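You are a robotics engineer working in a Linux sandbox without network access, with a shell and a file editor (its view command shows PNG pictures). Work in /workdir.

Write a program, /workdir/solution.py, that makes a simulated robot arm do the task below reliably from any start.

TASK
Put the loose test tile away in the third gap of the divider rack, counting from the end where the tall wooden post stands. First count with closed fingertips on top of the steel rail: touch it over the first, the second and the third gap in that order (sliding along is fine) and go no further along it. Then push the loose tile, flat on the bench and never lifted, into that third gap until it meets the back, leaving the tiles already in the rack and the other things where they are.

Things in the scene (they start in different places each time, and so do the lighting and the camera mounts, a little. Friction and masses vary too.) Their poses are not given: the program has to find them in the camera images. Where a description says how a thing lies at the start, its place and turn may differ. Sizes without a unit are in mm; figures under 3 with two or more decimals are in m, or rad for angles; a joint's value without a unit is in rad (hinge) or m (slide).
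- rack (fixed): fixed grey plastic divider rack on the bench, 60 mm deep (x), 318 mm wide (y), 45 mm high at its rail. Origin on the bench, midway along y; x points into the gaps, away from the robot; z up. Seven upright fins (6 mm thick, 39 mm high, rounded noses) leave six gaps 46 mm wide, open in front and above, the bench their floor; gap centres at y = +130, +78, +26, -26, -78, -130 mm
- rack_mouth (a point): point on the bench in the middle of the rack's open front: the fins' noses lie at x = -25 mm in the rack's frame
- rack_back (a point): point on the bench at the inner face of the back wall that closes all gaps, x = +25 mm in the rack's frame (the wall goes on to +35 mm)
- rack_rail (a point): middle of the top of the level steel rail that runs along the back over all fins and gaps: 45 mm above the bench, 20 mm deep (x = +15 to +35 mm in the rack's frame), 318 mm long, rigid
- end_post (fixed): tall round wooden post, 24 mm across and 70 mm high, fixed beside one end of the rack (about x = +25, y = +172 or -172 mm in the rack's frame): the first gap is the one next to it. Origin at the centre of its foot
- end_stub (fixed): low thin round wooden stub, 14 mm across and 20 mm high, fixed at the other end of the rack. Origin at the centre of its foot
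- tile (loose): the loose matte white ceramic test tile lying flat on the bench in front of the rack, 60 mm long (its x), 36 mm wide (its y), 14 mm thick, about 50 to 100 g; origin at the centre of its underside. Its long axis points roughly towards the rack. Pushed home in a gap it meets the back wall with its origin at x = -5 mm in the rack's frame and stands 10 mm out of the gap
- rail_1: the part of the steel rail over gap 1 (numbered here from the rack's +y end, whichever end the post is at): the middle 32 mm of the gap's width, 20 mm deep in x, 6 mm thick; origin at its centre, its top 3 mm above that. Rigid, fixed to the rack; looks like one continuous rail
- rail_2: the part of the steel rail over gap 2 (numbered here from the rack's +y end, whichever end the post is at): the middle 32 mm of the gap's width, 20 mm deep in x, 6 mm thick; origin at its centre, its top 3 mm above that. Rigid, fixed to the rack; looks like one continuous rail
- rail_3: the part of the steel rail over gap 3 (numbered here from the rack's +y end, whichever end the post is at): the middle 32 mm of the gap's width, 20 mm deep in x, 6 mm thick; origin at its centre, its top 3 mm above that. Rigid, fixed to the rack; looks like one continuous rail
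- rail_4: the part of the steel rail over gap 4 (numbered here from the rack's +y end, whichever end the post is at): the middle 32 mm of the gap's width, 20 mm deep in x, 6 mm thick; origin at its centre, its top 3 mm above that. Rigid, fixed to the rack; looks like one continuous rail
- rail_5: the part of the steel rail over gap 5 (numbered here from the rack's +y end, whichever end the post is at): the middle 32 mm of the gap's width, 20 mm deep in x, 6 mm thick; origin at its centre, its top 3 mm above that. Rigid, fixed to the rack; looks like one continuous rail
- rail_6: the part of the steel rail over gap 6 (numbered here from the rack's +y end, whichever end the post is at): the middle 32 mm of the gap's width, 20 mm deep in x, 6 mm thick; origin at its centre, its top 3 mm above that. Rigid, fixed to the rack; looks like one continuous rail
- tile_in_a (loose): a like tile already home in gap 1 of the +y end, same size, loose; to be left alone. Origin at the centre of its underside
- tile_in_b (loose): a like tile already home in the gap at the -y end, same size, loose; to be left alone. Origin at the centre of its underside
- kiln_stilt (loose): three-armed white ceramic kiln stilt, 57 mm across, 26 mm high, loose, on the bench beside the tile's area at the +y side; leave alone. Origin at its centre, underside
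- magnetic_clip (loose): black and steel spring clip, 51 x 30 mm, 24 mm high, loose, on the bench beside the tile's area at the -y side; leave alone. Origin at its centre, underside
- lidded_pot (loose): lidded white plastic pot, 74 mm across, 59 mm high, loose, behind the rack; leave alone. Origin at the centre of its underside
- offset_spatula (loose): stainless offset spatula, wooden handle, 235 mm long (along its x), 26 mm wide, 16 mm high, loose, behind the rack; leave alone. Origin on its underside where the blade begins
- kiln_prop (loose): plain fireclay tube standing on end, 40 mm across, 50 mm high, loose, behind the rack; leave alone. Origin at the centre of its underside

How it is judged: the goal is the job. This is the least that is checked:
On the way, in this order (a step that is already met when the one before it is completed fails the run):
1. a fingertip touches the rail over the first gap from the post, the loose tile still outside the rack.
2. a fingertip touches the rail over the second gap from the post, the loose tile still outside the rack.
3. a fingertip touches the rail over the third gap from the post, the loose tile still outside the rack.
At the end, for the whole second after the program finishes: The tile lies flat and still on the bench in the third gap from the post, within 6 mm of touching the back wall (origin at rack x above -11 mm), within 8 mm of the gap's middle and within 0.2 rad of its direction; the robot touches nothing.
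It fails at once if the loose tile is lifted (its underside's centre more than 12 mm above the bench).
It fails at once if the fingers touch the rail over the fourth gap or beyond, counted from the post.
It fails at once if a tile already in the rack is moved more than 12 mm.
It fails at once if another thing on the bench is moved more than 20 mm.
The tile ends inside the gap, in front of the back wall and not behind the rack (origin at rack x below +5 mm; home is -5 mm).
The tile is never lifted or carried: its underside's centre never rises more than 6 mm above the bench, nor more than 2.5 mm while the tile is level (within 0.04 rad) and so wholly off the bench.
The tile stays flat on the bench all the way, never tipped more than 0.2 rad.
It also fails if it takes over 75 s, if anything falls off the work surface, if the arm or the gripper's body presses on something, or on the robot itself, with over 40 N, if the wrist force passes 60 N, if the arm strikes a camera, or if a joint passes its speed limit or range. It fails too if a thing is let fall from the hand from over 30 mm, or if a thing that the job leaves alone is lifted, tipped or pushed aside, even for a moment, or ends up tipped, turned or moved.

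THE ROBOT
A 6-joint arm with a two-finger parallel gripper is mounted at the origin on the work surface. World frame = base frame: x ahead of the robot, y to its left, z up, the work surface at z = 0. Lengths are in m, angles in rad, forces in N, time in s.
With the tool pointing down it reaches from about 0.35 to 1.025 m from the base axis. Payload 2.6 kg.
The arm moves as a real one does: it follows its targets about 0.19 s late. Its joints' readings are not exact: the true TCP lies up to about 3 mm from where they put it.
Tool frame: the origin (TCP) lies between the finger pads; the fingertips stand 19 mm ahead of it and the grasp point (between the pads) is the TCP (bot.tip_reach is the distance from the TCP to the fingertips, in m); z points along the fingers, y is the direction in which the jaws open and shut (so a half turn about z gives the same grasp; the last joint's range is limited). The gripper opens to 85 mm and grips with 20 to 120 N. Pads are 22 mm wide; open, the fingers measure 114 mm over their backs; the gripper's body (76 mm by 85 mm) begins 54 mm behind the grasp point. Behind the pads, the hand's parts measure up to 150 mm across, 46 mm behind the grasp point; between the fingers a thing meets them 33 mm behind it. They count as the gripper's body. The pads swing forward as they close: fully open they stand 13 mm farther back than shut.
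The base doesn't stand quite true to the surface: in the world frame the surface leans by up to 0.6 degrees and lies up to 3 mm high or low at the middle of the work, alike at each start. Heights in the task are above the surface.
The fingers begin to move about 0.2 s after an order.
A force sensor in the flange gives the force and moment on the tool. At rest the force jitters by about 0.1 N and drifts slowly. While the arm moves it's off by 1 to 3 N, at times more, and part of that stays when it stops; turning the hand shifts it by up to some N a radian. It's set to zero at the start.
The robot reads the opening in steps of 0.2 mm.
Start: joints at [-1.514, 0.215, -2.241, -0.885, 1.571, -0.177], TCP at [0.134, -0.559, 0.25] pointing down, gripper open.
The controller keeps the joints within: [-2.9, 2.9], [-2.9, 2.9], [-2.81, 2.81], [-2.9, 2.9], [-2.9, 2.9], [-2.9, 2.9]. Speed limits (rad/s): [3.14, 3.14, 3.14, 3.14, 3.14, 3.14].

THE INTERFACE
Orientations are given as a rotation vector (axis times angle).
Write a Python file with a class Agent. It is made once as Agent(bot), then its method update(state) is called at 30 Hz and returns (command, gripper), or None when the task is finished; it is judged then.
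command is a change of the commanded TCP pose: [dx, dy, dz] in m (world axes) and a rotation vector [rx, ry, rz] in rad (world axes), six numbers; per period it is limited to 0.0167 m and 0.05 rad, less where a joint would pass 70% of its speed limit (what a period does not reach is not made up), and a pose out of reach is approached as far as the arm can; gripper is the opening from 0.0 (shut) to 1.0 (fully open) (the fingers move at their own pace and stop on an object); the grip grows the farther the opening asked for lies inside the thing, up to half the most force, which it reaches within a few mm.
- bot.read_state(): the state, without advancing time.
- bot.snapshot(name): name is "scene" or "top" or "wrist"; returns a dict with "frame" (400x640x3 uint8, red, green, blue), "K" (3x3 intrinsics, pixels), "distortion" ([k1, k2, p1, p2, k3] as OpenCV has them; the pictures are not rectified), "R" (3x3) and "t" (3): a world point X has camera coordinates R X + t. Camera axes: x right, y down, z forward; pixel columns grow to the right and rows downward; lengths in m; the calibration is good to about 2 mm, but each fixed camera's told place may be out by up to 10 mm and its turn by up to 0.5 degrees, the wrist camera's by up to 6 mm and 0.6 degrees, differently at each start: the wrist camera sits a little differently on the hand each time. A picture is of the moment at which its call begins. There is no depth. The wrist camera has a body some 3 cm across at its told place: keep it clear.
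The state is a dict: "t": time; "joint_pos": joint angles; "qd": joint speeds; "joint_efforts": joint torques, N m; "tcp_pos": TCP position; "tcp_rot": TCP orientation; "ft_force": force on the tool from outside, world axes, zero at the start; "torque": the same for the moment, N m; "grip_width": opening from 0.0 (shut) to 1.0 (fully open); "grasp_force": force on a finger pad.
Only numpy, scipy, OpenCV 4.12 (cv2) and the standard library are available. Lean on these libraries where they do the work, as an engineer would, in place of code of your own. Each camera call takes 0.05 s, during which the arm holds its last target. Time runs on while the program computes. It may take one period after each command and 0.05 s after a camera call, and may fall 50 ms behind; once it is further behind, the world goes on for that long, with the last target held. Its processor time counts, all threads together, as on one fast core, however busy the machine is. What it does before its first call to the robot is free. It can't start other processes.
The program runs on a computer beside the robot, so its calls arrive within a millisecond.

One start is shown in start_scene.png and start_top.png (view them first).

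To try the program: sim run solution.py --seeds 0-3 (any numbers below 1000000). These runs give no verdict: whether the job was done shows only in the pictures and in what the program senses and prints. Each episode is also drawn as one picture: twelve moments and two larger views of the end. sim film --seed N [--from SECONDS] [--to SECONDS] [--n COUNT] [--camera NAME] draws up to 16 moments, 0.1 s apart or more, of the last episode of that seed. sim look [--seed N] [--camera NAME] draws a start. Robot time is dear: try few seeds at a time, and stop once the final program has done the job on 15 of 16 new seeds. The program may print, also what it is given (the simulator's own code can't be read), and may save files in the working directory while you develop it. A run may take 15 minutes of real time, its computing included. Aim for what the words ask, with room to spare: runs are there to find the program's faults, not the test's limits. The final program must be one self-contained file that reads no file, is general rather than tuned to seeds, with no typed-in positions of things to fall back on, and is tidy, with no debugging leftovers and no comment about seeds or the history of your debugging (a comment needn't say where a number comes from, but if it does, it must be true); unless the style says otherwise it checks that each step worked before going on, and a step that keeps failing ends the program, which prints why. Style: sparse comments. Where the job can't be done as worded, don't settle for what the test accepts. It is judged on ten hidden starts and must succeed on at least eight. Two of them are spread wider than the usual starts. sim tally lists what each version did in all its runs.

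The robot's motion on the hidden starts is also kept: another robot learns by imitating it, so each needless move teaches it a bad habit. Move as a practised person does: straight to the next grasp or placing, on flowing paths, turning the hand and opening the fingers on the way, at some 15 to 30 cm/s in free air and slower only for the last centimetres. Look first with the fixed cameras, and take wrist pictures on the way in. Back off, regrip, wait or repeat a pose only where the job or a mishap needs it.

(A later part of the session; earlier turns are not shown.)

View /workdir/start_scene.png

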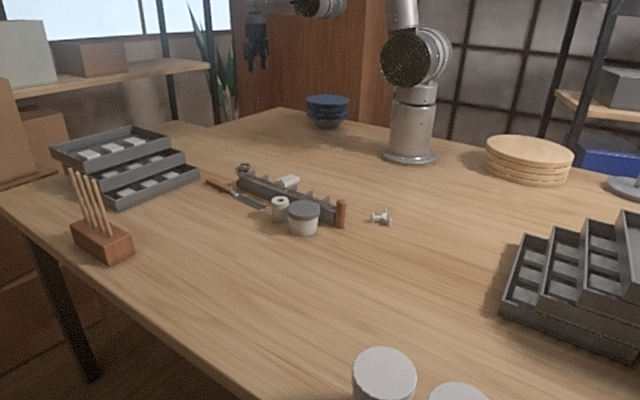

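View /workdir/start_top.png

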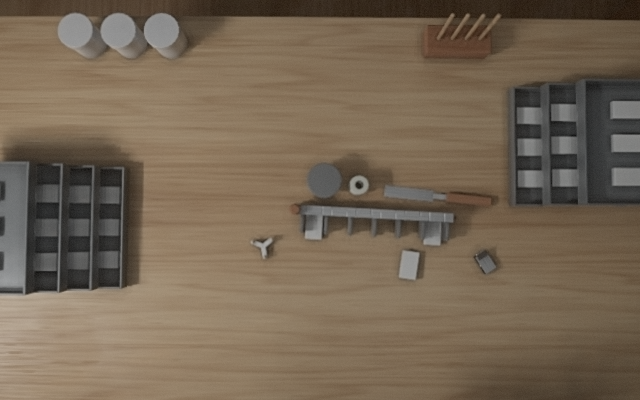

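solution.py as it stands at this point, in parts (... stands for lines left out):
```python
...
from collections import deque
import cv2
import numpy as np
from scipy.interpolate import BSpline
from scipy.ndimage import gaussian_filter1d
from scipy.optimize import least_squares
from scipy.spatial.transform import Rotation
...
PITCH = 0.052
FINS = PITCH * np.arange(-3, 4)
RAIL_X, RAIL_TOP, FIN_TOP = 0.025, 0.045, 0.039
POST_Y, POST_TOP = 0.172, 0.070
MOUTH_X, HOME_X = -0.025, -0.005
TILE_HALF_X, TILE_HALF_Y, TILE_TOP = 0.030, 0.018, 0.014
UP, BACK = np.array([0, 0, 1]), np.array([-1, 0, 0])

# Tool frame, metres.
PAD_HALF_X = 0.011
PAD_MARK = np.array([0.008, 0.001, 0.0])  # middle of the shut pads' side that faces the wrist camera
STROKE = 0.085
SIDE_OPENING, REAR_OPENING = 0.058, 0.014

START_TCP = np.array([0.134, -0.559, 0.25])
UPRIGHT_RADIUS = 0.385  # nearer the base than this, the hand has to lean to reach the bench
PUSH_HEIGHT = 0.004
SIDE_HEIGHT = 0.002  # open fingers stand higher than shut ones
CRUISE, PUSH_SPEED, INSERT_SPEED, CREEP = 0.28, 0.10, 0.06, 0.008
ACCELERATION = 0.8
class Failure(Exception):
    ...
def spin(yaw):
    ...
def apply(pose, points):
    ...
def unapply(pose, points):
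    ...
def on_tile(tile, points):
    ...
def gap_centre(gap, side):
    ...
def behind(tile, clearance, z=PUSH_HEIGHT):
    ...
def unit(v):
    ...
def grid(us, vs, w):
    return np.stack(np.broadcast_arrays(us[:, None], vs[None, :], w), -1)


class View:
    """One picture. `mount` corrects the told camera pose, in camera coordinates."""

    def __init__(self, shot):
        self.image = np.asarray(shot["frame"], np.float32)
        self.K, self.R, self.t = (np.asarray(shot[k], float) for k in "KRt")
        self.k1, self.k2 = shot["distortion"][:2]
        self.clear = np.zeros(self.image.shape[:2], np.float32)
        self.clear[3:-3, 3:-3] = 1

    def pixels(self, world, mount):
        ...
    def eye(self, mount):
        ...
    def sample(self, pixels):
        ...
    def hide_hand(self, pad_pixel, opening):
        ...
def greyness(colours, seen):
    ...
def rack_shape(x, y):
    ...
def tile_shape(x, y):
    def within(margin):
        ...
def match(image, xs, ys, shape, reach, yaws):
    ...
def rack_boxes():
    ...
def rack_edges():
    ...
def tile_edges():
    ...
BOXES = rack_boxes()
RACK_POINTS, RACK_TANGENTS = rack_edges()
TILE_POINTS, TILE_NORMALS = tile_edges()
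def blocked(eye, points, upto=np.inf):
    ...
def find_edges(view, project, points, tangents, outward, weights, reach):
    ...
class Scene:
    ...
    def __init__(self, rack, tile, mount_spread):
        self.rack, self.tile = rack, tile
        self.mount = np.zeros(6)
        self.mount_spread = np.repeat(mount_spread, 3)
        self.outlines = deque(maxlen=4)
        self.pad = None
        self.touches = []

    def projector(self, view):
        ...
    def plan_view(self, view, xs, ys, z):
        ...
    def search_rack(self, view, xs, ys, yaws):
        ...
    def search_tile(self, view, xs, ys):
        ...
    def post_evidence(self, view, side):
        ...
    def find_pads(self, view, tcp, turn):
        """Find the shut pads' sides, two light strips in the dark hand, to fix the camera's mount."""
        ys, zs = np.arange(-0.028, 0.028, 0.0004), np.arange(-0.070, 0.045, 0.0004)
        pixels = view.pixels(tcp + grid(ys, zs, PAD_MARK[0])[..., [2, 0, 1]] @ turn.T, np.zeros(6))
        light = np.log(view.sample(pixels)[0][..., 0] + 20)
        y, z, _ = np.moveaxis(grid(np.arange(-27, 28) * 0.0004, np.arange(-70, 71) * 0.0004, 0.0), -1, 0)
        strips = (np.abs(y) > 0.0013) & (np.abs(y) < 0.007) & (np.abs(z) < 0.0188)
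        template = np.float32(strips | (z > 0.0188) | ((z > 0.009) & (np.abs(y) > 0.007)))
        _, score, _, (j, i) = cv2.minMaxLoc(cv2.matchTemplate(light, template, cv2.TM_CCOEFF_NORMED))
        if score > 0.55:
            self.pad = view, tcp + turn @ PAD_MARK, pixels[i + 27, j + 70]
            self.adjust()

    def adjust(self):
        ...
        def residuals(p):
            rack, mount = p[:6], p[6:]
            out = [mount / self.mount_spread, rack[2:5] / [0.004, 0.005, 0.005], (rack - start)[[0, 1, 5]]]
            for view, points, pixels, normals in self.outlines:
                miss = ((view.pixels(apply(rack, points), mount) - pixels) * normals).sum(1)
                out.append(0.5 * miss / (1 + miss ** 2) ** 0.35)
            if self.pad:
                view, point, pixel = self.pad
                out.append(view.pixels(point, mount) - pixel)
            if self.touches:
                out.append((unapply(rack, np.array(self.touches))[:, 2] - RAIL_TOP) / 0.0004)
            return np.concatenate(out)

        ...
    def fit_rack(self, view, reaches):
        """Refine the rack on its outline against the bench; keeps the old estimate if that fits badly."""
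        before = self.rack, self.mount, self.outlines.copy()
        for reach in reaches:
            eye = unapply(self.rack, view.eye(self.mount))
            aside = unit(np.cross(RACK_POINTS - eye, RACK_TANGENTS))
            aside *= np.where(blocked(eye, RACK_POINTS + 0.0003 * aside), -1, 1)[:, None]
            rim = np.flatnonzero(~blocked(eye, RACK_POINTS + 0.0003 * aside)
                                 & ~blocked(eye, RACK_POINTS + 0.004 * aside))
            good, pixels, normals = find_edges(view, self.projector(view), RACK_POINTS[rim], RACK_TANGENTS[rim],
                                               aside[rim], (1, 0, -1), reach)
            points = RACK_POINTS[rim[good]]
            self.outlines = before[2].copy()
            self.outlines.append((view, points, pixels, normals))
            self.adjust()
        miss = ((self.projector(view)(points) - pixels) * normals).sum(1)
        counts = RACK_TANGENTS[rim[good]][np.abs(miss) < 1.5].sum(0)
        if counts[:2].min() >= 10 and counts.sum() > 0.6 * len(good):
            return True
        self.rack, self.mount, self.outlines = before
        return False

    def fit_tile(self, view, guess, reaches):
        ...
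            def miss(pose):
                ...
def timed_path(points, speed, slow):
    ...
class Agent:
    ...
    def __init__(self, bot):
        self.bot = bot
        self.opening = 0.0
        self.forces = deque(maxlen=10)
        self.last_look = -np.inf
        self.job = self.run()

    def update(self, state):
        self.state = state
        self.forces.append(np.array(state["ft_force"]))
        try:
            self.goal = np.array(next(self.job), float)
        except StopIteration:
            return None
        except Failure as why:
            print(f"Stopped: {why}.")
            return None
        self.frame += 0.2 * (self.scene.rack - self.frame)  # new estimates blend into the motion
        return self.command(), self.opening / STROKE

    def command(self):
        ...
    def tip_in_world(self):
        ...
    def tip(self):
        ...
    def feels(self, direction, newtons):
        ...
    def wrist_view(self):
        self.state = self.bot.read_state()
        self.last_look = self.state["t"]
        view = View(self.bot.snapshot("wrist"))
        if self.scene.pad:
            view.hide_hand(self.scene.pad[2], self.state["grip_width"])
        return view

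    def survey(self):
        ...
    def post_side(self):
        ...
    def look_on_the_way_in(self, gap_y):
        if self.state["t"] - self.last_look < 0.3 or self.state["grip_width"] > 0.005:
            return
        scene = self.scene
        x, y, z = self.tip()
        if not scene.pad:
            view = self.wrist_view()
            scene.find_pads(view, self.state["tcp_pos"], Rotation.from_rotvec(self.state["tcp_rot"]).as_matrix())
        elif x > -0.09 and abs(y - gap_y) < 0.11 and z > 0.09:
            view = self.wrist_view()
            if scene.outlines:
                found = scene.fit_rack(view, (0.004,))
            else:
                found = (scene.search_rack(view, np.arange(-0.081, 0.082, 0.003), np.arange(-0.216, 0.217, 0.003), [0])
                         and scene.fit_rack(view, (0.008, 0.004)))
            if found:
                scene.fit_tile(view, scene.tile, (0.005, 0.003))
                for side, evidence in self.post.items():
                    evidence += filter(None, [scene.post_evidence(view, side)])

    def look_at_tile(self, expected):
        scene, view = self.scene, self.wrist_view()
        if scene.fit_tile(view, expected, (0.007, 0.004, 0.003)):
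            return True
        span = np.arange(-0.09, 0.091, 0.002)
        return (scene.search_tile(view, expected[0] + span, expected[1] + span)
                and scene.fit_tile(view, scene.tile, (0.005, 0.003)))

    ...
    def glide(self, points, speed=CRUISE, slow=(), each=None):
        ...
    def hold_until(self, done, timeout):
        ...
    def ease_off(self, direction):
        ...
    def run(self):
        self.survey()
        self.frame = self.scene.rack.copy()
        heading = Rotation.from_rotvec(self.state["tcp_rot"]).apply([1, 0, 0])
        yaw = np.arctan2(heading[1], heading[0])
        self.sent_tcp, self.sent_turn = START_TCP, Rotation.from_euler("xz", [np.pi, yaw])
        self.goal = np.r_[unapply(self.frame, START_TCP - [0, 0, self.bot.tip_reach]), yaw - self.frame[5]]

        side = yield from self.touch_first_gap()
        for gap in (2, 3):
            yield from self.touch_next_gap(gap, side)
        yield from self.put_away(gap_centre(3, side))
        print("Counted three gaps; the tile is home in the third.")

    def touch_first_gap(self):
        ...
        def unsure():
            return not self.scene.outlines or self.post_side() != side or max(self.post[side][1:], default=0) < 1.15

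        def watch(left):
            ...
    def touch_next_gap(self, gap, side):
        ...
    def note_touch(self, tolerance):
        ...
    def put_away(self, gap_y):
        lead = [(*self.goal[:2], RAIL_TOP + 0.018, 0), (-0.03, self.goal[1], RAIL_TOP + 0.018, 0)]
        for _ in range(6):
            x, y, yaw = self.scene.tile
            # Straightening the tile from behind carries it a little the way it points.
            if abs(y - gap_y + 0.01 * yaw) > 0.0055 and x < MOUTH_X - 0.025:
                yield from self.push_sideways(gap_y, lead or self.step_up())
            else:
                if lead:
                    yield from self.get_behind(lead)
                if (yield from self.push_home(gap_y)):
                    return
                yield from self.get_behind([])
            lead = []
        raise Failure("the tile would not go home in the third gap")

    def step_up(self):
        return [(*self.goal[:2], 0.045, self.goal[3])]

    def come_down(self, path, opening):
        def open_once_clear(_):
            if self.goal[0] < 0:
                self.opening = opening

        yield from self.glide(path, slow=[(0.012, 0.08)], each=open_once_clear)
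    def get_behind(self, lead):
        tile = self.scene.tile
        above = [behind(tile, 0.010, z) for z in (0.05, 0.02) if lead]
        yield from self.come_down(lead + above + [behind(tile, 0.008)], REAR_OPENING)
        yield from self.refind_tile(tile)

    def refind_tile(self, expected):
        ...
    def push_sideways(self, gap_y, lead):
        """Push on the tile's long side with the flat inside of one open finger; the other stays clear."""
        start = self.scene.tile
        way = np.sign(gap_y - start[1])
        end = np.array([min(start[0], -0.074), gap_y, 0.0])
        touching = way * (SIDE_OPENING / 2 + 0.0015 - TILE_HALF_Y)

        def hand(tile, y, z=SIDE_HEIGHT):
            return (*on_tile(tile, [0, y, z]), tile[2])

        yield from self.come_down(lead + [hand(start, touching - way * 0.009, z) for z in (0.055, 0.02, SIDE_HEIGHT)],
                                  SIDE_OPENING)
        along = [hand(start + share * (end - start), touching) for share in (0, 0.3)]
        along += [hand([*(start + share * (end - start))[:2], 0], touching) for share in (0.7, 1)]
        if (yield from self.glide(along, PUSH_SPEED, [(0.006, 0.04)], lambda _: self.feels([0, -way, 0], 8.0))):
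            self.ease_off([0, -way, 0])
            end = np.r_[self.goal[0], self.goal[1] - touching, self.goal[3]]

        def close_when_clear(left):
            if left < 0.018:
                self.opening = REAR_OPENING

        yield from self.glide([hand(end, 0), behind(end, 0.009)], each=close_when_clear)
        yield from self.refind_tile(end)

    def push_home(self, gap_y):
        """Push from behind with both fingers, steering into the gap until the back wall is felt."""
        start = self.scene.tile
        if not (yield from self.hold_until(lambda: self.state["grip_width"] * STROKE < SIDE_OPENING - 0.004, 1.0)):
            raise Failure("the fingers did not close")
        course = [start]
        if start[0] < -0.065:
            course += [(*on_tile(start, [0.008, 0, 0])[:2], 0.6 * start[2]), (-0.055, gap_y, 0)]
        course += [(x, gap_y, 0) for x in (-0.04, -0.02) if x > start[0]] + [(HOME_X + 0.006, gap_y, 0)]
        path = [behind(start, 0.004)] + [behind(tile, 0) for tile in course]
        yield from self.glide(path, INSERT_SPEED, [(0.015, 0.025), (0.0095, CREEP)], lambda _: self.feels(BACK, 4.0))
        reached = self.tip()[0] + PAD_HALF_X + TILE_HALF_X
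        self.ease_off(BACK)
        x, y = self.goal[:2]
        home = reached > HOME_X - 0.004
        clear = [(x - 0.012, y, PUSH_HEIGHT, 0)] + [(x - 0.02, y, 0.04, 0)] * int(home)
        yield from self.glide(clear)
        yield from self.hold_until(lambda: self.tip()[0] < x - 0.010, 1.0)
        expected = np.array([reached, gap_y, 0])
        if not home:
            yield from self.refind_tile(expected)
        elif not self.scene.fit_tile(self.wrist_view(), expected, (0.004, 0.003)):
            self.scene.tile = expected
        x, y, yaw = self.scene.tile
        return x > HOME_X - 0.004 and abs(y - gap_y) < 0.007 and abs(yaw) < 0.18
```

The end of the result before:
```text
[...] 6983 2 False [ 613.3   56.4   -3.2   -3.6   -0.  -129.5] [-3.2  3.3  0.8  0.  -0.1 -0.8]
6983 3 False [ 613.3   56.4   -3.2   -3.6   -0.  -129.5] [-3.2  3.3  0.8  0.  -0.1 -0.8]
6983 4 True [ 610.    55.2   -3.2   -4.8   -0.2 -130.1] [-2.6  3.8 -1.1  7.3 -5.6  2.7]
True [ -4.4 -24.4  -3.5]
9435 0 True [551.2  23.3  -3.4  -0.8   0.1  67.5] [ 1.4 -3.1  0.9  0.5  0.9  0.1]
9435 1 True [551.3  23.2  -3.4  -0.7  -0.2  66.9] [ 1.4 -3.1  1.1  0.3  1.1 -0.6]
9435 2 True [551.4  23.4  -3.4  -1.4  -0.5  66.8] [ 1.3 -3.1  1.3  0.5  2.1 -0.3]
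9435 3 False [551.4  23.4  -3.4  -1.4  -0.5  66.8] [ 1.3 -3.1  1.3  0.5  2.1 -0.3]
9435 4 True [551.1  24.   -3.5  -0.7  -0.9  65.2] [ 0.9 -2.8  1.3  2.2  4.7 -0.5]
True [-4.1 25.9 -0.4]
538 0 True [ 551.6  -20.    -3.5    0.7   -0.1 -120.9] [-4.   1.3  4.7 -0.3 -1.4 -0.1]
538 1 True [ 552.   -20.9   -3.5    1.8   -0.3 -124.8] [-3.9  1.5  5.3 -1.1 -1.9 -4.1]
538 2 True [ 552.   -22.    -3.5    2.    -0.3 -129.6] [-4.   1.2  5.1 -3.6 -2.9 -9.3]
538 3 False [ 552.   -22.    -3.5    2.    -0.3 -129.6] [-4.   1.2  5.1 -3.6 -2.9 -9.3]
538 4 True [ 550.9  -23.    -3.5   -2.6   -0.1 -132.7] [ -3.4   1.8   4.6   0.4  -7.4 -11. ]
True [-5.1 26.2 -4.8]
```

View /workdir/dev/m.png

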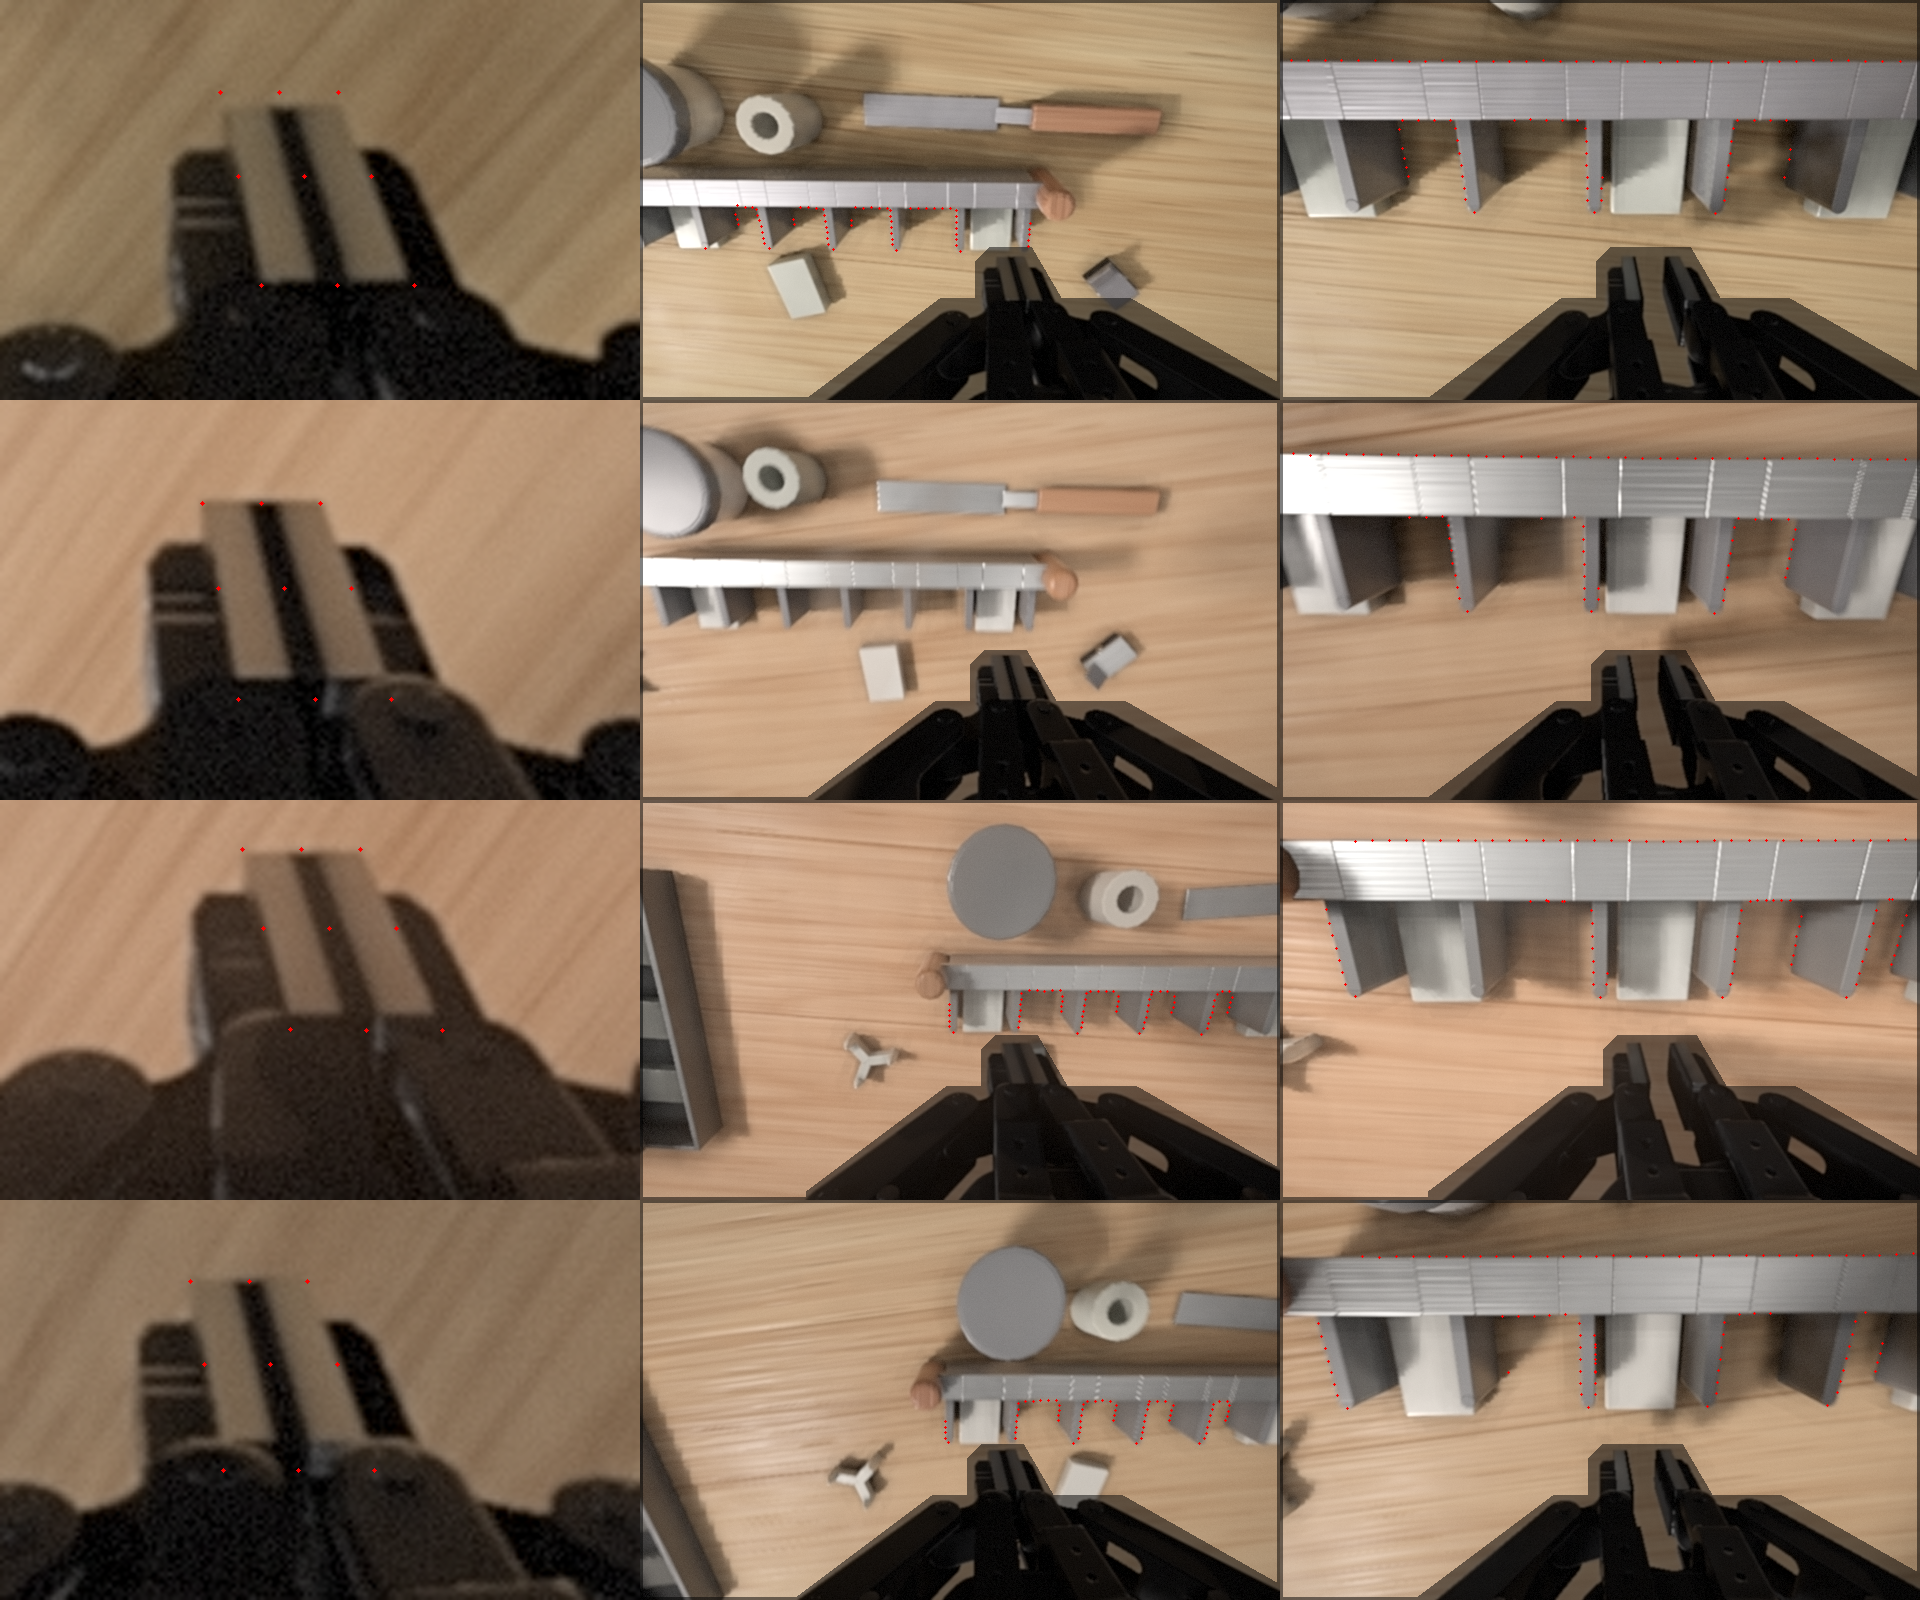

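```bash
cd /workdir; python - <<'E'
s=open('solution.py').read()
def rep(a,b):
    global s
    assert s.count(a)==1,(s.count(a),a); s=s.replace(a,b)
rep("np.array([0.008, 0.001, 0.0])","np.array([0.008, 0.001, 0.0015])")
rep("(np.abs(z) < 0.0188)","(np.abs(z) < 0.017)")
rep("(z > 0.0188) | ((z > 0.009)","(z > 0.017) | ((z > 0.008)")
rep('''    def __init__(self, shot):
''','''    def __init__(self, shot, speed=0.0):
        self.weight = 0.7 / (1 + speed / 0.07)  # a picture taken on the move is less sure of its place
''')
rep("out.append(0.5 * miss / (1 + miss ** 2) ** 0.35)","out.append(view.weight * miss / (1 + miss ** 2) ** 0.3)")
rep('''        if counts[:2].min() >= 10 and counts.sum() > 0.6 * len(good):
''','''        on_fins, on_rail, _ = counts
''' .replace("on_fins, on_rail, _ = counts","if on_fins >= 10 and (on_rail >= 10 or before[2]) and on_fins + on_rail > 0.6 * len(good):"))
rep("counts = RACK_TANGENTS[rim[good]][np.abs(miss) < 1.5].sum(0)","on_fins, on_rail, _ = RACK_TANGENTS[rim[good]][np.abs(miss) < 1.5].sum(0)")
rep("deque(maxlen=4)","deque(maxlen=5)")
rep('''        view = View(self.bot.snapshot("wrist"))''','''        view = View(self.bot.snapshot("wrist"), self.speed)''')
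rep('''        self.state = state
        self.forces''','''        moved = np.linalg.norm(state["tcp_pos"] - self.state["tcp_pos"])
        self.speed = moved / max(state["t"] - self.state["t"], 1 / 30)
        self.state = state
        self.forces''')
rep('''        self.opening = 0.0
''','''        self.state = bot.read_state()
        self.opening = 0.0
''')
rep("found = scene.fit_rack(view, (0.004,))","found = scene.fit_rack(view, (0.005,))")
rep('''        scene, view = self.scene, self.wrist_view()
''','''        scene, view = self.scene, self.wrist_view()
        scene.fit_rack(view, (0.004,))
''')
rep('''        along = [hand(start + share * (end - start), touching) for share in (0, 0.3)]
''','''        along = [hand(start + share * (end - start), touching) for share in (0, 0.3)]
''')
rep("default=0) < 1.15","default=0) < 1.08")
rep('''(HOME_X + 0.006, gap_y, 0)]''','''(HOME_X + 0.008, gap_y, 0)]''')
rep('''        yield from self.glide(path, INSERT_SPEED, [(0.015, 0.025), (0.0095, CREEP)], lambda _: self.feels(BACK, 4.0))
''','''        felt = yield from self.glide(path, INSERT_SPEED, [(0.017, 0.025), (0.0115, CREEP)],
                                     lambda _: self.feels(BACK, 4.0))
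''')
rep('''        home = reached > HOME_X - 0.004
''','''        home = felt and reached > HOME_X - 0.005
''')
rep('''        elif not self.scene.fit_tile(self.wrist_view(), expected, (0.004, 0.003)):
            self.scene.tile = expected
''','''        elif not self.look_at_tile(expected):
            self.scene.tile = expected
''')
rep('''        if scene.fit_tile(view, expected, (0.007, 0.004, 0.003)):
            return True
''','''        if expected[0] > MOUTH_X:
            return scene.fit_tile(view, expected, (0.004, 0.003))
        if scene.fit_tile(view, expected, (0.007, 0.004, 0.003)):
            return True
''')
open('solution.py','w').write(s)
E
cat > dev/t6.py <<'E'
import pickle,glob,sys,time
sys.path.insert(0,'.'); from solution import *
np.set_printoptions(precision=1,suppress=True,linewidth=200)
for f in sorted(glob.glob('dev/r_*')):
    log,sh,rack=pickle.load(open(f,'rb'))
    sp=np.r_[0,np.linalg.norm(np.diff(log[:,16:19],axis=0),axis=1)/np.diff(log[:,0])]/1000
    sc=Scene(rack,None,(.005,.005)); n,c,st=sh[1]; v=View(c); T=Rotation.from_rotvec(st['tcp_rot']).as_matrix()
    sc.find_pads(v,st['tcp_pos'],T); print(f,sc.pad[2])
    for k,(n,c,st) in enumerate(sh[2:]):
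        s=np.interp(st['t'],log[:,0],sp)
        if st['t']>5 and not sc.touches: sc.touches=[apply(rack,np.array([.025,y,.045])) for y in (0,np.sign(log[-1,2])*.13)]; sc.adjust()
        t=time.process_time(); v=View(c,s); v.hide_hand(sc.pad[2],st['grip_width']); ok=sc.fit_rack(v,(.005,))
        if st['t']>5:
            k=np.argmax(log[:,12]*(log[:,0]>9)); wall=unapply(sc.rack,log[k,16:19]/1000)*1000
        print('  ','%.2f'%s,ok,sc.rack*1000,sc.mount*1000,wall[:2] if st['t']>5 else '','%.3f'%(time.process_time()-t))
    print(sc.fit_tile(v,[-.005,np.sign(log[-1,2])*.026,0],(.004,.003)),sc.tile*1000)
E
OMP_NUM_THREADS=1 python dev/t6.py
```

```text
dev/r_538.pkl [366.9 269.6]
   0.28 True [ 550.4  -19.4   -1.     0.1   -0.  -122. ] [-4.4  1.1  1.8 -0.2 -0.8  0.1]  0.032
   0.27 True [ 551.4  -19.8   -2.3    0.2   -0.  -122.7] [-4.1  1.5  3.5 -0.3 -1.  -0.4]  0.039
   0.21 True [ 552.2  -20.8   -2.9    0.5   -0.  -124.1] [-3.9  1.7  4.7 -0.7 -1.4 -1.7]  0.038
   0.09 False [ 552.   -20.9   -3.5    0.9   -0.  -124.1] [-4.   1.6  4.2 -0.7 -1.3 -1.7] [-45.5  24.8] 0.026
   0.15 True [ 551.4  -22.3   -3.5    0.4   -0.1 -125.9] [-3.5  1.9  4.7  1.  -4.2 -1.5] [-45.2  26.2] 0.057
True [-5.  26.1 -4.4]
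dev/r_672.pkl [369.  277.8]
   0.28 True [664.  -29.   -1.1   0.2  -0.  -34.7] [-3.6  4.4  1.1 -0.8 -0.7  0.2]  0.025
   0.30 True [664.5 -29.4  -1.6   0.4  -0.  -34.5] [-3.5  4.5  1.7 -0.8 -1.  -0.1]  0.029
   0.21 True [664.7 -29.8  -1.6   0.6  -0.1 -35.2] [-3.4  4.6  2.1 -1.  -1.2 -0.9]  0.033
   0.12 True [663.9 -29.8  -2.9   0.8  -0.1 -35.8] [-3.7  4.3  0.5 -0.9 -0.6 -1. ] [-46.  25.] 0.033
   0.17 True [663.3 -29.9  -2.9   0.8  -0.3 -36.3] [-3.7  4.7  0.7  1.5 -0.5 -2. ] [-45.4  25.1] 0.048
True [-4.4 25.5  4.7]
dev/r_6983.pkl [370.2 275.2]
   0.27 True [ 613.3   57.4   -0.7   -0.2   -0.  -127.6] [-3.2  3.2  0.7 -0.4 -0.1  0.3]  0.023
   0.24 True [ 613.5   56.4   -1.    -0.5   -0.  -127.7] [-3.1  3.4  1.4 -0.4 -0.   0.2]  0.034
   0.18 False [ 613.5   56.4   -1.    -0.5   -0.  -127.7] [-3.1  3.4  1.4 -0.4 -0.   0.2]  0.047
   0.13 True [ 611.9   55.4   -3.2   -1.1    0.4 -125.3] [-3.   3.1 -0.3  0.3 -2.1  0.9] [-45.8 -24.2] 0.065
   0.15 True [ 610.5   55.4   -3.2   -1.    -0.3 -132.6] [-3.   3.4 -0.5  2.5 -2.5  1.9] [-44.3 -24.3] 0.045
True [ -4.5 -24.6  -4.5]
dev/r_8088.pkl [376.3 275.7]
   0.27 True [581.8  45.5  -1.   -0.2  -0.   98.1] [-0.7  3.4  0.8 -0.5  0.3  0.3]  0.029
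   0.19 True [583.2  47.2  -2.8  -0.6  -0.1  97.6] [-0.4  4.   3.1 -0.4  0.8  0.4]  0.023
   0.20 True [583.4  47.6  -3.2  -0.9  -0.2  97.2] [-0.3  4.1  3.6 -0.2  1.1  0.6]  0.028
   0.13 True [583.6  48.3  -3.4  -2.2  -0.5  93. ] [-1.   4.   3.1 -0.4  5.  -1. ] [-44.2 -27.3] 0.054
   0.15 True [584.4  48.3  -3.5  -2.3  -0.8  93.1] [-1.1  3.7  2.9 -2.3  5.5 -2.1] [-44.9 -27.2] 0.044
True [ -4.6 -25.5  -5.9]
dev/r_8357.pkl [384.5 276.8]
   0.30 True [512.1  72.4  -0.1  -0.1  -0.  -32.7] [ 2.4  3.5 -1.2 -0.5  0.5  0.1]  0.022
   0.33 True [512.7  72.7  -0.3  -0.2  -0.  -33.4] [ 2.5  3.6 -0.7 -0.6  0.7 -0.2]  0.028
   0.32 True [513.5  72.7  -0.5  -0.1  -0.  -34.7] [ 2.5  3.7 -0.3 -0.8  1.  -1.4]  0.039
   0.32 True [513.8  72.6  -0.5   0.1  -0.  -35.3] [ 2.5  3.7  0.  -1.   0.9 -2. ]  0.039
   0.19 True [514.3  72.5  -0.4   0.   -0.  -36.6] [ 2.6  3.8  0.3 -1.3  1.  -2.9]  0.043
   0.21 True [514.6  72.3  -0.6  -0.1  -0.  -35.8] [ 2.6  3.7  0.3 -1.4  1.  -2.4]  0.044
   0.13 True [513.2  72.   -3.7  -0.7  -0.  -33.8] [ 1.8  2.9 -3.  -1.8  1.9 -1.6] [-45.5  25.1] 0.044
   0.13 True [513.1  71.9  -3.7  -0.3  -0.2 -35. ] [ 1.8  2.9 -3.3 -1.1  1.7 -1.6] [-45.4  25.1] 0.033
True [-4.9 25.3 -4.5]
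dev/r_9435.pkl [382.  261.6]
   0.28 True [552.3  23.9  -1.2   0.2  -0.   67.6] [ 1.9 -2.3  1.7  0.3  0.1 -0.2]  0.018
   0.26 True [552.7  23.8  -1.7   0.1  -0.   67.5] [ 2.1 -2.1  2.3  0.3  0.1 -0.3]  0.020
   0.20 True [552.8  23.9  -1.9  -0.4  -0.1  67.3] [ 2.  -2.1  2.6  0.4  0.6 -0. ]  0.020
   0.13 False [552.1  23.5  -3.5  -1.3   0.   67.4] [ 1.8 -2.4  1.1  0.4  0.7 -0.1] [-45.2  25.6] 0.021
   0.15 True [551.9  24.2  -3.5  -1.3  -0.   66.4] [ 1.4 -2.1  1.4  1.7  3.4 -0. ] [-45.   24.9] 0.022
True [-4.  26.  -1.1]
dev/r_9955.pkl [383.  281.2]
   0.30 True [ 642.7  -60.6   -0.7   -0.1   -0.  -139.1] [ 1.8  5.3 -0.7 -0.8  0.5  0.2]  0.017
   0.18 True [ 643.2  -60.5   -1.3   -0.1   -0.1 -139. ] [ 2.   5.6  0.2 -0.6  0.5 -0. ]  0.016
   0.21 True [ 643.6  -60.7   -1.5    0.4   -0.1 -139.6] [ 2.2  5.7  0.6 -0.8 -0.1 -0.7]  0.016
   0.13 False [ 642.8  -60.9   -2.9    0.6   -0.  -139.8] [ 1.9  5.4 -0.8 -0.7 -0.4 -0.8] [-44.  -26.7] 0.017
   0.14 True [ 644.2  -61.6   -2.9    0.7   -0.3 -141.6] [ 2.1  5.  -0.5 -4.2 -1.9 -3.3] [-45.4 -26.3] 0.025
True [ -4.2 -24.8  -3.9]
```

```bash
cd /workdir; cat solution.py dev/tail.py > dev/dbg.py
(cat dev/dbg.py; echo "UPRIGHT_RADIUS=0.43") > dev/f1.py
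(cat dev/dbg.py; cat <<'E'
_B2=Agent
class Agent(_B2):
    n=0; jam=False
    def push_sideways(s,g,lead):
        s.n+=1
        yield from super().push_sideways(g+(0.014 if s.n==1 else 0),lead)
    def feels(s,d,n):
        if d is BACK and not s.jam and s.tip()[0]>-0.09: s.jam=True; return True
        return super().feels(d,n)
E
) > dev/f2.py
sim run dev/f1.py --seeds 16 | grep -v fit_rack; sim run dev/f2.py --seeds 9 | grep -v fit_rack
```

```text
seed 16: ran (13.77 s)
  peaks (forces smoothed over 0.04 s; joint_speed as a share of its limit): {'wrist_N': 18.07, 'joint_speed': 0.37}
  printed:
       search_tile True [-80. -76. 240.]
       fit_tile True [-81.1 -77.  234.6]
    look t=0.85 [-252.6 -581.2  228. ] 0.00
      pads [376.3 282.3]
    look t=2.27 [ -76.  -240.   208.1] 0.00
       fit_tile True [-80.8 -75.6 229.8]
    look t=2.58 [ -52.3 -161.7  193.4] 0.00
       fit_tile True [-81.3 -76.1 233.9]
    look t=2.90 [ -10.2 -122.1  172. ] 0.00
       fit_tile True [-81.4 -76.2 230. ]
    look t=3.22 [  20.7 -127.4  123.9] 0.00
       fit_tile True [-81.  -76.2 233.3]
    contact t=4.67 [  25.9 -130.    45. ]
    contact t=5.77 [ 24.3 -78.6  45. ]
    contact t=6.87 [ 24.8 -26.7  45. ]
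    look t=9.43 [-115.4  -25.2    4.2] 0.68
       fit_tile True [-81.8 -27.5   0.1]
    contact t=11.95 [-44.7 -26.3   4.2]
    look t=12.42 [-59.  -26.7  28.5] 0.16
       fit_tile True [ -4.4 -27.6  -5. ]
    Counted three gaps; the tile is home in the third.
    post {1: [1.1299999952316284], -1: [1.5099999904632568, 1.6399999856948853, 1.5800000429153442, 1.6100000143051147, 1.6399999856948853]} minq3 -2.6836405380834063
    file 8850
seed 16 drawn, picture: /workdir/pics/film_15_16.png
1 run
seed 9: ran (17.47 s)
  peaks (forces smoothed over 0.04 s; joint_speed as a share of its limit): {'wrist_N': 20.37, 'joint_speed': 0.3}
  printed:
       search_tile True [ -90. -108.  240.]
       fit_tile True [ -90.3 -108.5  242.5]
    look t=0.85 [-470.4 -437.6  228.4] 0.00
      pads [384.4 273.6]
    look t=2.63 [ -83.9 -143.5  195.6] 0.00
       fit_tile True [ -89.3 -109.1  243.8]
    look t=2.95 [ -10.4 -116.4  174.8] 0.00
       fit_tile True [ -89.3 -108.9  240.2]
    look t=3.27 [  19.4 -126.4  127.4] 0.00
       fit_tile False [ -89.3 -108.9  240.2]
    contact t=4.68 [  25.5 -130.1   45. ]
    contact t=5.88 [ 25.  -78.8  45. ]
    contact t=6.95 [ 24.  -26.6  45. ]
    look t=10.05 [-126.1   -9.9    3.5] 0.68
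       fit_tile True [-94.2 -12.8  -5.3]
    look t=12.03 [-129.5  -27.1    3.8] 0.68
       fit_tile True [-93.4 -25.1  -9.3]
    contact t=13.25 [-89.9 -26.1   4.1]
    look t=13.72 [-100.9  -25.3    5.3] 0.16
       fit_tile True [-42.7 -25.8  -6.3]
    look t=14.00 [-98.5 -27.    5.3] 0.16
       fit_tile True [-42.5 -25.9  -6.4]
    contact t=15.65 [-45.5 -26.3   4.2]
    look t=16.12 [-60.4 -24.7  26.9] 0.16
       fit_tile True [ -4.5 -25.3  -1.7]
    Counted three gaps; the tile is home in the third.
    post {1: [0.949999988079071], -1: [1.4500000476837158, 1.409999966621399, 1.399999976158142, 1.3899999856948853]} minq3 -2.449285264680758
    file 9057
seed 9 drawn, picture: /workdir/pics/film_16_9.png
1 run
```

```bash
cd /workdir; python - <<'E'
s=open('solution.py').read()
def rep(a,b):
    global s
    assert s.count(a)==1,(s.count(a),a); s=s.replace(a,b)
rep('''                    return
                yield from self.get_behind([])
''','''                    return
''')
rep("for z in (0.05, 0.02) if lead]","for z in (0.05, 0.02)]")
rep('''lead or self.step_up())''','''lead or [(*self.goal[:2], 0.045, self.goal[3])])''')
rep('''    def step_up(self):
        return [(*self.goal[:2], 0.045, self.goal[3])]

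''','')
rep('''                found = (scene.search_rack(view, np.arange(-0.081, 0.082, 0.003), np.arange(-0.216, 0.217, 0.003), [0])
                         and scene.fit_rack(view, (0.008, 0.004)))
''','''                xs, ys = np.arange(-0.081, 0.082, 0.003), np.arange(-0.216, 0.217, 0.003)
                found = scene.search_rack(view, xs, ys, [0]) and scene.fit_rack(view, (0.008, 0.004))
''')
rep('''        before = self.rack, self.mount, self.outlines.copy()
''','''        rack, mount, earlier = self.rack, self.mount, self.outlines
''')
rep("self.outlines = before[2].copy()","self.outlines = earlier.copy()")
rep("or before[2])","or earlier)")
rep("self.outlines = before\n","self.outlines = rack, mount, earlier\n")
rep('''        print("Counted three gaps; the tile is home in the third.")
''','''        short, aside = 1000 * (np.array([HOME_X, gap_centre(3, side)]) - self.scene.tile[:2])
        print(f"Counted three gaps; the tile is home in the third, an estimated {abs(aside):.1f} mm off its middle "
              f"and {max(short, 0):.1f} mm from the back.")
''')
open('solution.py','w').write(s)
E
awk 'length>120' solution.py; sed -n '1,45p;295,600p' solution.py
```

```text
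"""Count three gaps along the rack's rail by touch, then push the loose tile into the third."""
from collections import deque

import cv2
import numpy as np
from scipy.interpolate import BSpline
from scipy.ndimage import gaussian_filter1d
from scipy.optimize import least_squares
from scipy.spatial.transform import Rotation

cv2.setNumThreads(1)

# Rack frame, metres.
PITCH = 0.052
FINS = PITCH * np.arange(-3, 4)
RAIL_X, RAIL_TOP, FIN_TOP = 0.025, 0.045, 0.039
POST_Y, POST_TOP = 0.172, 0.070
MOUTH_X, HOME_X = -0.025, -0.005
TILE_HALF_X, TILE_HALF_Y, TILE_TOP = 0.030, 0.018, 0.014
UP, BACK = np.array([0, 0, 1]), np.array([-1, 0, 0])

# Tool frame, metres.
PAD_HALF_X = 0.011
PAD_MARK = np.array([0.008, 0.001, 0.0015])  # middle of the shut pads' side that faces the wrist camera
STROKE = 0.085
SIDE_OPENING, REAR_OPENING = 0.058, 0.014

START_TCP = np.array([0.134, -0.559, 0.25])
UPRIGHT_RADIUS = 0.385  # nearer the base than this, the hand has to lean to reach the bench
PUSH_HEIGHT = 0.004
SIDE_HEIGHT = 0.002  # open fingers stand higher than shut ones
CRUISE, PUSH_SPEED, INSERT_SPEED, CREEP = 0.28, 0.10, 0.06, 0.008
ACCELERATION = 0.8


class Failure(Exception):
    pass


def spin(yaw):
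    c, s = np.cos(yaw), np.sin(yaw)
    return np.array([[c, -s, 0], [s, c, 0], [0, 0, 1.0]])


def apply(pose, points):
                                 & ~blocked(eye, RACK_POINTS + 0.004 * aside))
            good, pixels, normals = find_edges(view, self.projector(view), RACK_POINTS[rim], RACK_TANGENTS[rim],
                                               aside[rim], (1, 0, -1), reach)
            points = RACK_POINTS[rim[good]]
            self.outlines = earlier.copy()
            self.outlines.append((view, points, pixels, normals))
            self.adjust()
        miss = ((self.projector(view)(points) - pixels) * normals).sum(1)
        on_fins, on_rail, _ = RACK_TANGENTS[rim[good]][np.abs(miss) < 1.5].sum(0)
        if on_fins >= 10 and (on_rail >= 10 or earlier) and on_fins + on_rail > 0.6 * len(good):
            return True
        self.rack, self.mount, self.outlines = rack, mount, earlier
        return False

    def fit_tile(self, view, guess, reaches):
        """Refine the tile on the edges of its top face; keeps the old estimate if that fits badly."""
        project, tile = self.projector(view), np.array(guess, float)
        eye = unapply(self.rack, view.eye(self.mount))
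        for reach in reaches:
            points, outward = on_tile(tile, TILE_POINTS), TILE_NORMALS @ spin(tile[2]).T
            shown = np.flatnonzero(~blocked(eye, points + 0.002 * outward, 1.0))
            good, pixels, normals = find_edges(view, project, points[shown], np.cross(outward[shown], [0, 0, 1]),
                                               outward[shown], (0, 0, -1), reach)
            used = shown[good]
            if len(used) < 12:
                return False
            # An edge above a visible side face is easily mistaken for that face's foot.
            trust = np.where(((eye - points) * outward).sum(1)[used] > 0.005, 0.3, 1.0)

            def miss(pose):
                return ((project(on_tile(pose, TILE_POINTS[used])) - pixels) * normals).sum(1)

            tile = least_squares(lambda pose: trust * miss(pose), tile, loss="soft_l1", f_scale=0.4,
                                 x_scale=[0.001, 0.001, 0.03], ftol=1e-3, max_nfev=15).x
        counts = np.abs(TILE_NORMALS[used])[np.abs(miss(tile)) < 1.5].sum(0)
        if counts[0] < 5 or counts[1] < 8:
            return False
        self.tile = tile
        return True


def timed_path(points, speed, slow):
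    """Flowing path near the (x, y, z, yaw) points; `slow` lists (last metres, top speed there).

    Returns the times, the poses and the distances still to go.
    """
    points = np.array(points, float)
    degree = min(len(points) - 1, 2)
    knots = np.r_[[0] * degree, np.linspace(0, 1, len(points) - degree + 1), [1] * degree]
    poses = BSpline(knots, points, degree)(np.linspace(0, 1, 400))
    steps = np.diff(poses, axis=0) * [1, 1, 1, 0.1] + 1e-9
    ds = np.linalg.norm(steps, axis=1)
    s = np.r_[0, np.cumsum(ds)]
    left = s[-1] - s
    bend = np.linalg.norm(np.diff(unit(steps), axis=0), axis=1) / ds[1:]
    limit = np.r_[0, np.minimum(speed, np.sqrt(1.5 * ACCELERATION / (bend + 1e-9))), 0]
    for length, top in slow:
        limit[left < length] = np.minimum(limit[left < length], top)
    v = np.sqrt((limit ** 2 + 2 * ACCELERATION * np.abs(s[:, None] - s)).min(1))
    return np.r_[0, np.cumsum(2 * ds / (v[1:] + v[:-1]))], poses, left


class Agent:
    """The job is a generator of fingertip goals (x, y, z, yaw) in the rack's frame."""

    def __init__(self, bot):
        self.bot = bot
        self.state = bot.read_state()
        self.opening = 0.0
        self.forces = deque(maxlen=10)
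        self.last_look = -np.inf
        self.job = self.run()

    def update(self, state):
        moved = np.linalg.norm(state["tcp_pos"] - self.state["tcp_pos"])
        self.speed = moved / max(state["t"] - self.state["t"], 1 / 30)
        self.state = state
        self.forces.append(np.array(state["ft_force"]))
        try:
            self.goal = np.array(next(self.job), float)
        except StopIteration:
            return None
        except Failure as why:
            print(f"Stopped: {why}.")
            return None
        self.frame += 0.2 * (self.scene.rack - self.frame)  # new estimates blend into the motion
        return self.command(), self.opening / STROKE

    def command(self):
        tip = apply(self.frame, self.goal[:3])
        radius = np.hypot(*tip[:2])
        lean = np.clip((UPRIGHT_RADIUS - radius) / 0.2, 0, 0.4)
        turn = (Rotation.from_rotvec(lean * np.array([-tip[1], tip[0], 0]) / radius)
                * Rotation.from_euler("xz", [np.pi, self.goal[3] + self.frame[5]]))
        tcp = tip - turn.apply([0, 0, self.bot.tip_reach]) + [0, 0, PAD_HALF_X * lean]
        shift, twist = tcp - self.sent_tcp, (turn * self.sent_turn.inv()).as_rotvec()
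        shift *= 0.016 / max(np.linalg.norm(shift), 0.016)
        twist *= 0.048 / max(np.linalg.norm(twist), 0.048)
        self.sent_tcp = self.sent_tcp + shift
        self.sent_turn = Rotation.from_rotvec(twist) * self.sent_turn
        return np.r_[shift, twist]

    # Senses

    def tip_in_world(self):
        return self.state["tcp_pos"] + Rotation.from_rotvec(self.state["tcp_rot"]).apply([0, 0, self.bot.tip_reach])

    def tip(self):
        return unapply(self.scene.rack, self.tip_in_world())

    def feels(self, direction, newtons):
        """Contact shows as a quick rise of force, which the sensor's drift doesn't give."""
        rise = self.forces[-1] - np.median(list(self.forces)[:6], axis=0)
        return rise @ spin(self.frame[5]) @ direction > newtons

    def wrist_view(self):
        self.state = self.bot.read_state()
        self.last_look = self.state["t"]
        view = View(self.bot.snapshot("wrist"), self.speed)
        if self.scene.pad:
            view.hide_hand(self.scene.pad[2], self.state["grip_width"])
        return view

    def survey(self):
        view = View(self.bot.snapshot("top"))
        scene = Scene(np.zeros(6), None, (1e-4, 1e-4))
        if not (scene.search_rack(view, np.arange(0.25, 1.05, 0.004), np.arange(-0.55, 0.55, 0.004),
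                                  np.arange(-0.6, 0.61, 0.05)) and scene.fit_rack(view, (0.008, 0.005))):
            raise Failure("the rack was not found in the overhead picture")
        if not scene.search_tile(view, np.arange(-0.25, 0.0, 0.002), np.arange(-0.26, 0.26, 0.002)):
            raise Failure("the loose tile was not found in the overhead picture")
        scene.fit_tile(view, scene.tile, (0.006, 0.004))
        self.post = {side: [scene.post_evidence(view, side) or 0.0] for side in (1, -1)}
        self.scene = Scene(scene.rack, scene.tile, (0.005, 0.005))

    def post_side(self):
        return max(self.post, key=lambda side: np.median(self.post[side]))

    def look_on_the_way_in(self, gap_y):
        if self.state["t"] - self.last_look < 0.3 or self.state["grip_width"] > 0.005:
            return
        scene = self.scene
        x, y, z = self.tip()
        if not scene.pad:
            view = self.wrist_view()
            scene.find_pads(view, self.state["tcp_pos"], Rotation.from_rotvec(self.state["tcp_rot"]).as_matrix())
        elif x > -0.09 and abs(y - gap_y) < 0.11 and z > 0.09:
            view = self.wrist_view()
            if scene.outlines:
                found = scene.fit_rack(view, (0.005,))
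            else:
                xs, ys = np.arange(-0.081, 0.082, 0.003), np.arange(-0.216, 0.217, 0.003)
                found = scene.search_rack(view, xs, ys, [0]) and scene.fit_rack(view, (0.008, 0.004))
            if found:
                scene.fit_tile(view, scene.tile, (0.005, 0.003))
                for side, evidence in self.post.items():
                    evidence += filter(None, [scene.post_evidence(view, side)])

    def look_at_tile(self, expected):
        scene, view = self.scene, self.wrist_view()
        scene.fit_rack(view, (0.004,))
        if expected[0] > MOUTH_X:
            return scene.fit_tile(view, expected, (0.004, 0.003))
        if scene.fit_tile(view, expected, (0.007, 0.004, 0.003)):
            return True
        span = np.arange(-0.09, 0.091, 0.002)
        return (scene.search_tile(view, expected[0] + span, expected[1] + span)
                and scene.fit_tile(view, scene.tile, (0.005, 0.003)))

    # Motion

    def glide(self, points, speed=CRUISE, slow=(), each=None):
        """Follow a path; `each` gets the distance left and may end the move by returning True."""
        times, poses, left = timed_path([self.goal, *points], speed, slow)
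        begun, t = self.state["t"] - 1 / 30, 0.0
        while t < times[-1]:
            if each and each(np.interp(t, times, left)):
                return True
            t = self.bot.read_state()["t"] - begun
            yield [np.interp(t, times, column) for column in poses.T]
        return False

    def hold_until(self, done, timeout):
        end = self.state["t"] + timeout
        while not done():
            if self.state["t"] > end:
                return False
            yield self.goal
        return True

    def ease_off(self, direction):
        """Take back at once what the lagging arm would still press in."""
        self.goal[:3] = unapply(self.frame, self.tip_in_world()) + 0.001 * np.array(direction)

    # The job

    def run(self):
        self.survey()
        self.frame = self.scene.rack.copy()
        heading = Rotation.from_rotvec(self.state["tcp_rot"]).apply([1, 0, 0])
        yaw = np.arctan2(heading[1], heading[0])
        self.sent_tcp, self.sent_turn = START_TCP, Rotation.from_euler("xz", [np.pi, yaw])
        self.goal = np.r_[unapply(self.frame, START_TCP - [0, 0, self.bot.tip_reach]), yaw - self.frame[5]]

        side = yield from self.touch_first_gap()
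        for gap in (2, 3):
            yield from self.touch_next_gap(gap, side)
        yield from self.put_away(gap_centre(3, side))
        short, aside = 1000 * (np.array([HOME_X, gap_centre(3, side)]) - self.scene.tile[:2])
        print(f"Counted three gaps; the tile is home in the third, an estimated {abs(aside):.1f} mm off its middle "
              f"and {max(short, 0):.1f} mm from the back.")

    def touch_first_gap(self):
        side = self.post_side()
        midway = (START_TCP + apply(self.frame, np.array([-0.1, gap_centre(1, side), 0]))) / 2
        midway *= max(1, 0.5 / np.hypot(*midway[:2]))
        lead = [(*unapply(self.frame, midway)[:2], 0.23, 0.4 * self.goal[3])]

        def unsure():
            return not self.scene.outlines or self.post_side() != side or max(self.post[side][1:], default=0) < 1.08

        def watch(left):
            if left > 0.04:
                return self.look_on_the_way_in(gap_centre(1, side))
            return unsure() or self.feels(UP, 3.0)

        for _ in range(3):
            y = gap_centre(1, side)
            descent = [(RAIL_X, y, z, 0) for z in (0.15, 0.08, RAIL_TOP - 0.008)]
            stopped = yield from self.glide(lead + [(-0.04, 0.8 * y, 0.19, 0)] + descent,
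                                            slow=[(0.16, 0.2), (0.022, 0.04), (0.012, CREEP)], each=watch)
            if stopped and not unsure() and self.note_touch(0.007):
                return side
            why = "the rack and its post were not seen from the wrist" if unsure() else "the rail was not felt"
            side, lead = self.post_side(), [(*self.goal[:2], 0.17, 0)]
            self.scene.outlines.clear()
        raise Failure(f"at gap 1, {why}")

    def touch_next_gap(self, gap, side):
        y = gap_centre(gap, side)
        for _ in range(2):
            hop = [(*self.goal[:2], RAIL_TOP + 0.014, 0), (RAIL_X, y, RAIL_TOP + 0.016, 0),
                   (RAIL_X, y, RAIL_TOP + 0.004, 0), (RAIL_X, y, RAIL_TOP - 0.004, 0)]
            felt = yield from self.glide(hop, slow=[(0.0055, CREEP)],
                                         each=lambda left: left < 0.01 and self.feels(UP, 3.0))
            if felt and self.note_touch(0.003):
                return
        raise Failure(f"the rail over gap {gap} could not be felt")

    def note_touch(self, tolerance):
        """Accept a contact that came at the rail's height, and learn that height from it."""
        on_rail = abs(self.tip()[2] - RAIL_TOP) < tolerance
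        if on_rail:
            self.scene.touches.append(self.tip_in_world())
            self.scene.adjust()
        self.ease_off(UP)
        return on_rail

    def put_away(self, gap_y):
        lead = [(*self.goal[:2], RAIL_TOP + 0.018, 0), (-0.03, self.goal[1], RAIL_TOP + 0.018, 0)]
        for _ in range(6):
            x, y, yaw = self.scene.tile
            # Straightening the tile from behind carries it a little the way it points.
            if abs(y - gap_y + 0.01 * yaw) > 0.0055 and x < MOUTH_X - 0.025:
                yield from self.push_sideways(gap_y, lead or [(*self.goal[:2], 0.045, self.goal[3])])
            else:
                if lead:
                    yield from self.get_behind(lead)
                if (yield from self.push_home(gap_y)):
                    return
            lead = []
        raise Failure("the tile would not go home in the third gap")

    def come_down(self, path, opening):
        def open_once_clear(_):
            if self.goal[0] < 0:
                self.opening = opening

        yield from self.glide(path, slow=[(0.012, 0.08)], each=open_once_clear)

    def get_behind(self, lead):
        tile = self.scene.tile
        above = [behind(tile, 0.010, z) for z in (0.05, 0.02)]
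        yield from self.come_down(lead + above + [behind(tile, 0.008)], REAR_OPENING)
        yield from self.refind_tile(tile)

    def refind_tile(self, expected):
        for _ in range(3):
            yield from self.hold_until(lambda: np.linalg.norm(self.tip() - self.goal[:3]) < 0.02
                                       and self.state["t"] - self.last_look > 0.25, 1.0)
            if self.look_at_tile(expected):
                return
        raise Failure("the wrist camera lost sight of the tile")

    def push_sideways(self, gap_y, lead):
        """Push on the tile's long side with the flat inside of one open finger; the other stays clear."""
        start = self.scene.tile
        way = np.sign(gap_y - start[1])
        end = np.array([min(start[0], -0.074), gap_y, 0.0])
        touching = way * (SIDE_OPENING / 2 + 0.0015 - TILE_HALF_Y)

        def hand(tile, y, z=SIDE_HEIGHT):
            return (*on_tile(tile, [0, y, z]), tile[2])

        yield from self.come_down(lead + [hand(start, touching - way * 0.009, z) for z in (0.055, 0.02, SIDE_HEIGHT)],
                                  SIDE_OPENING)
```

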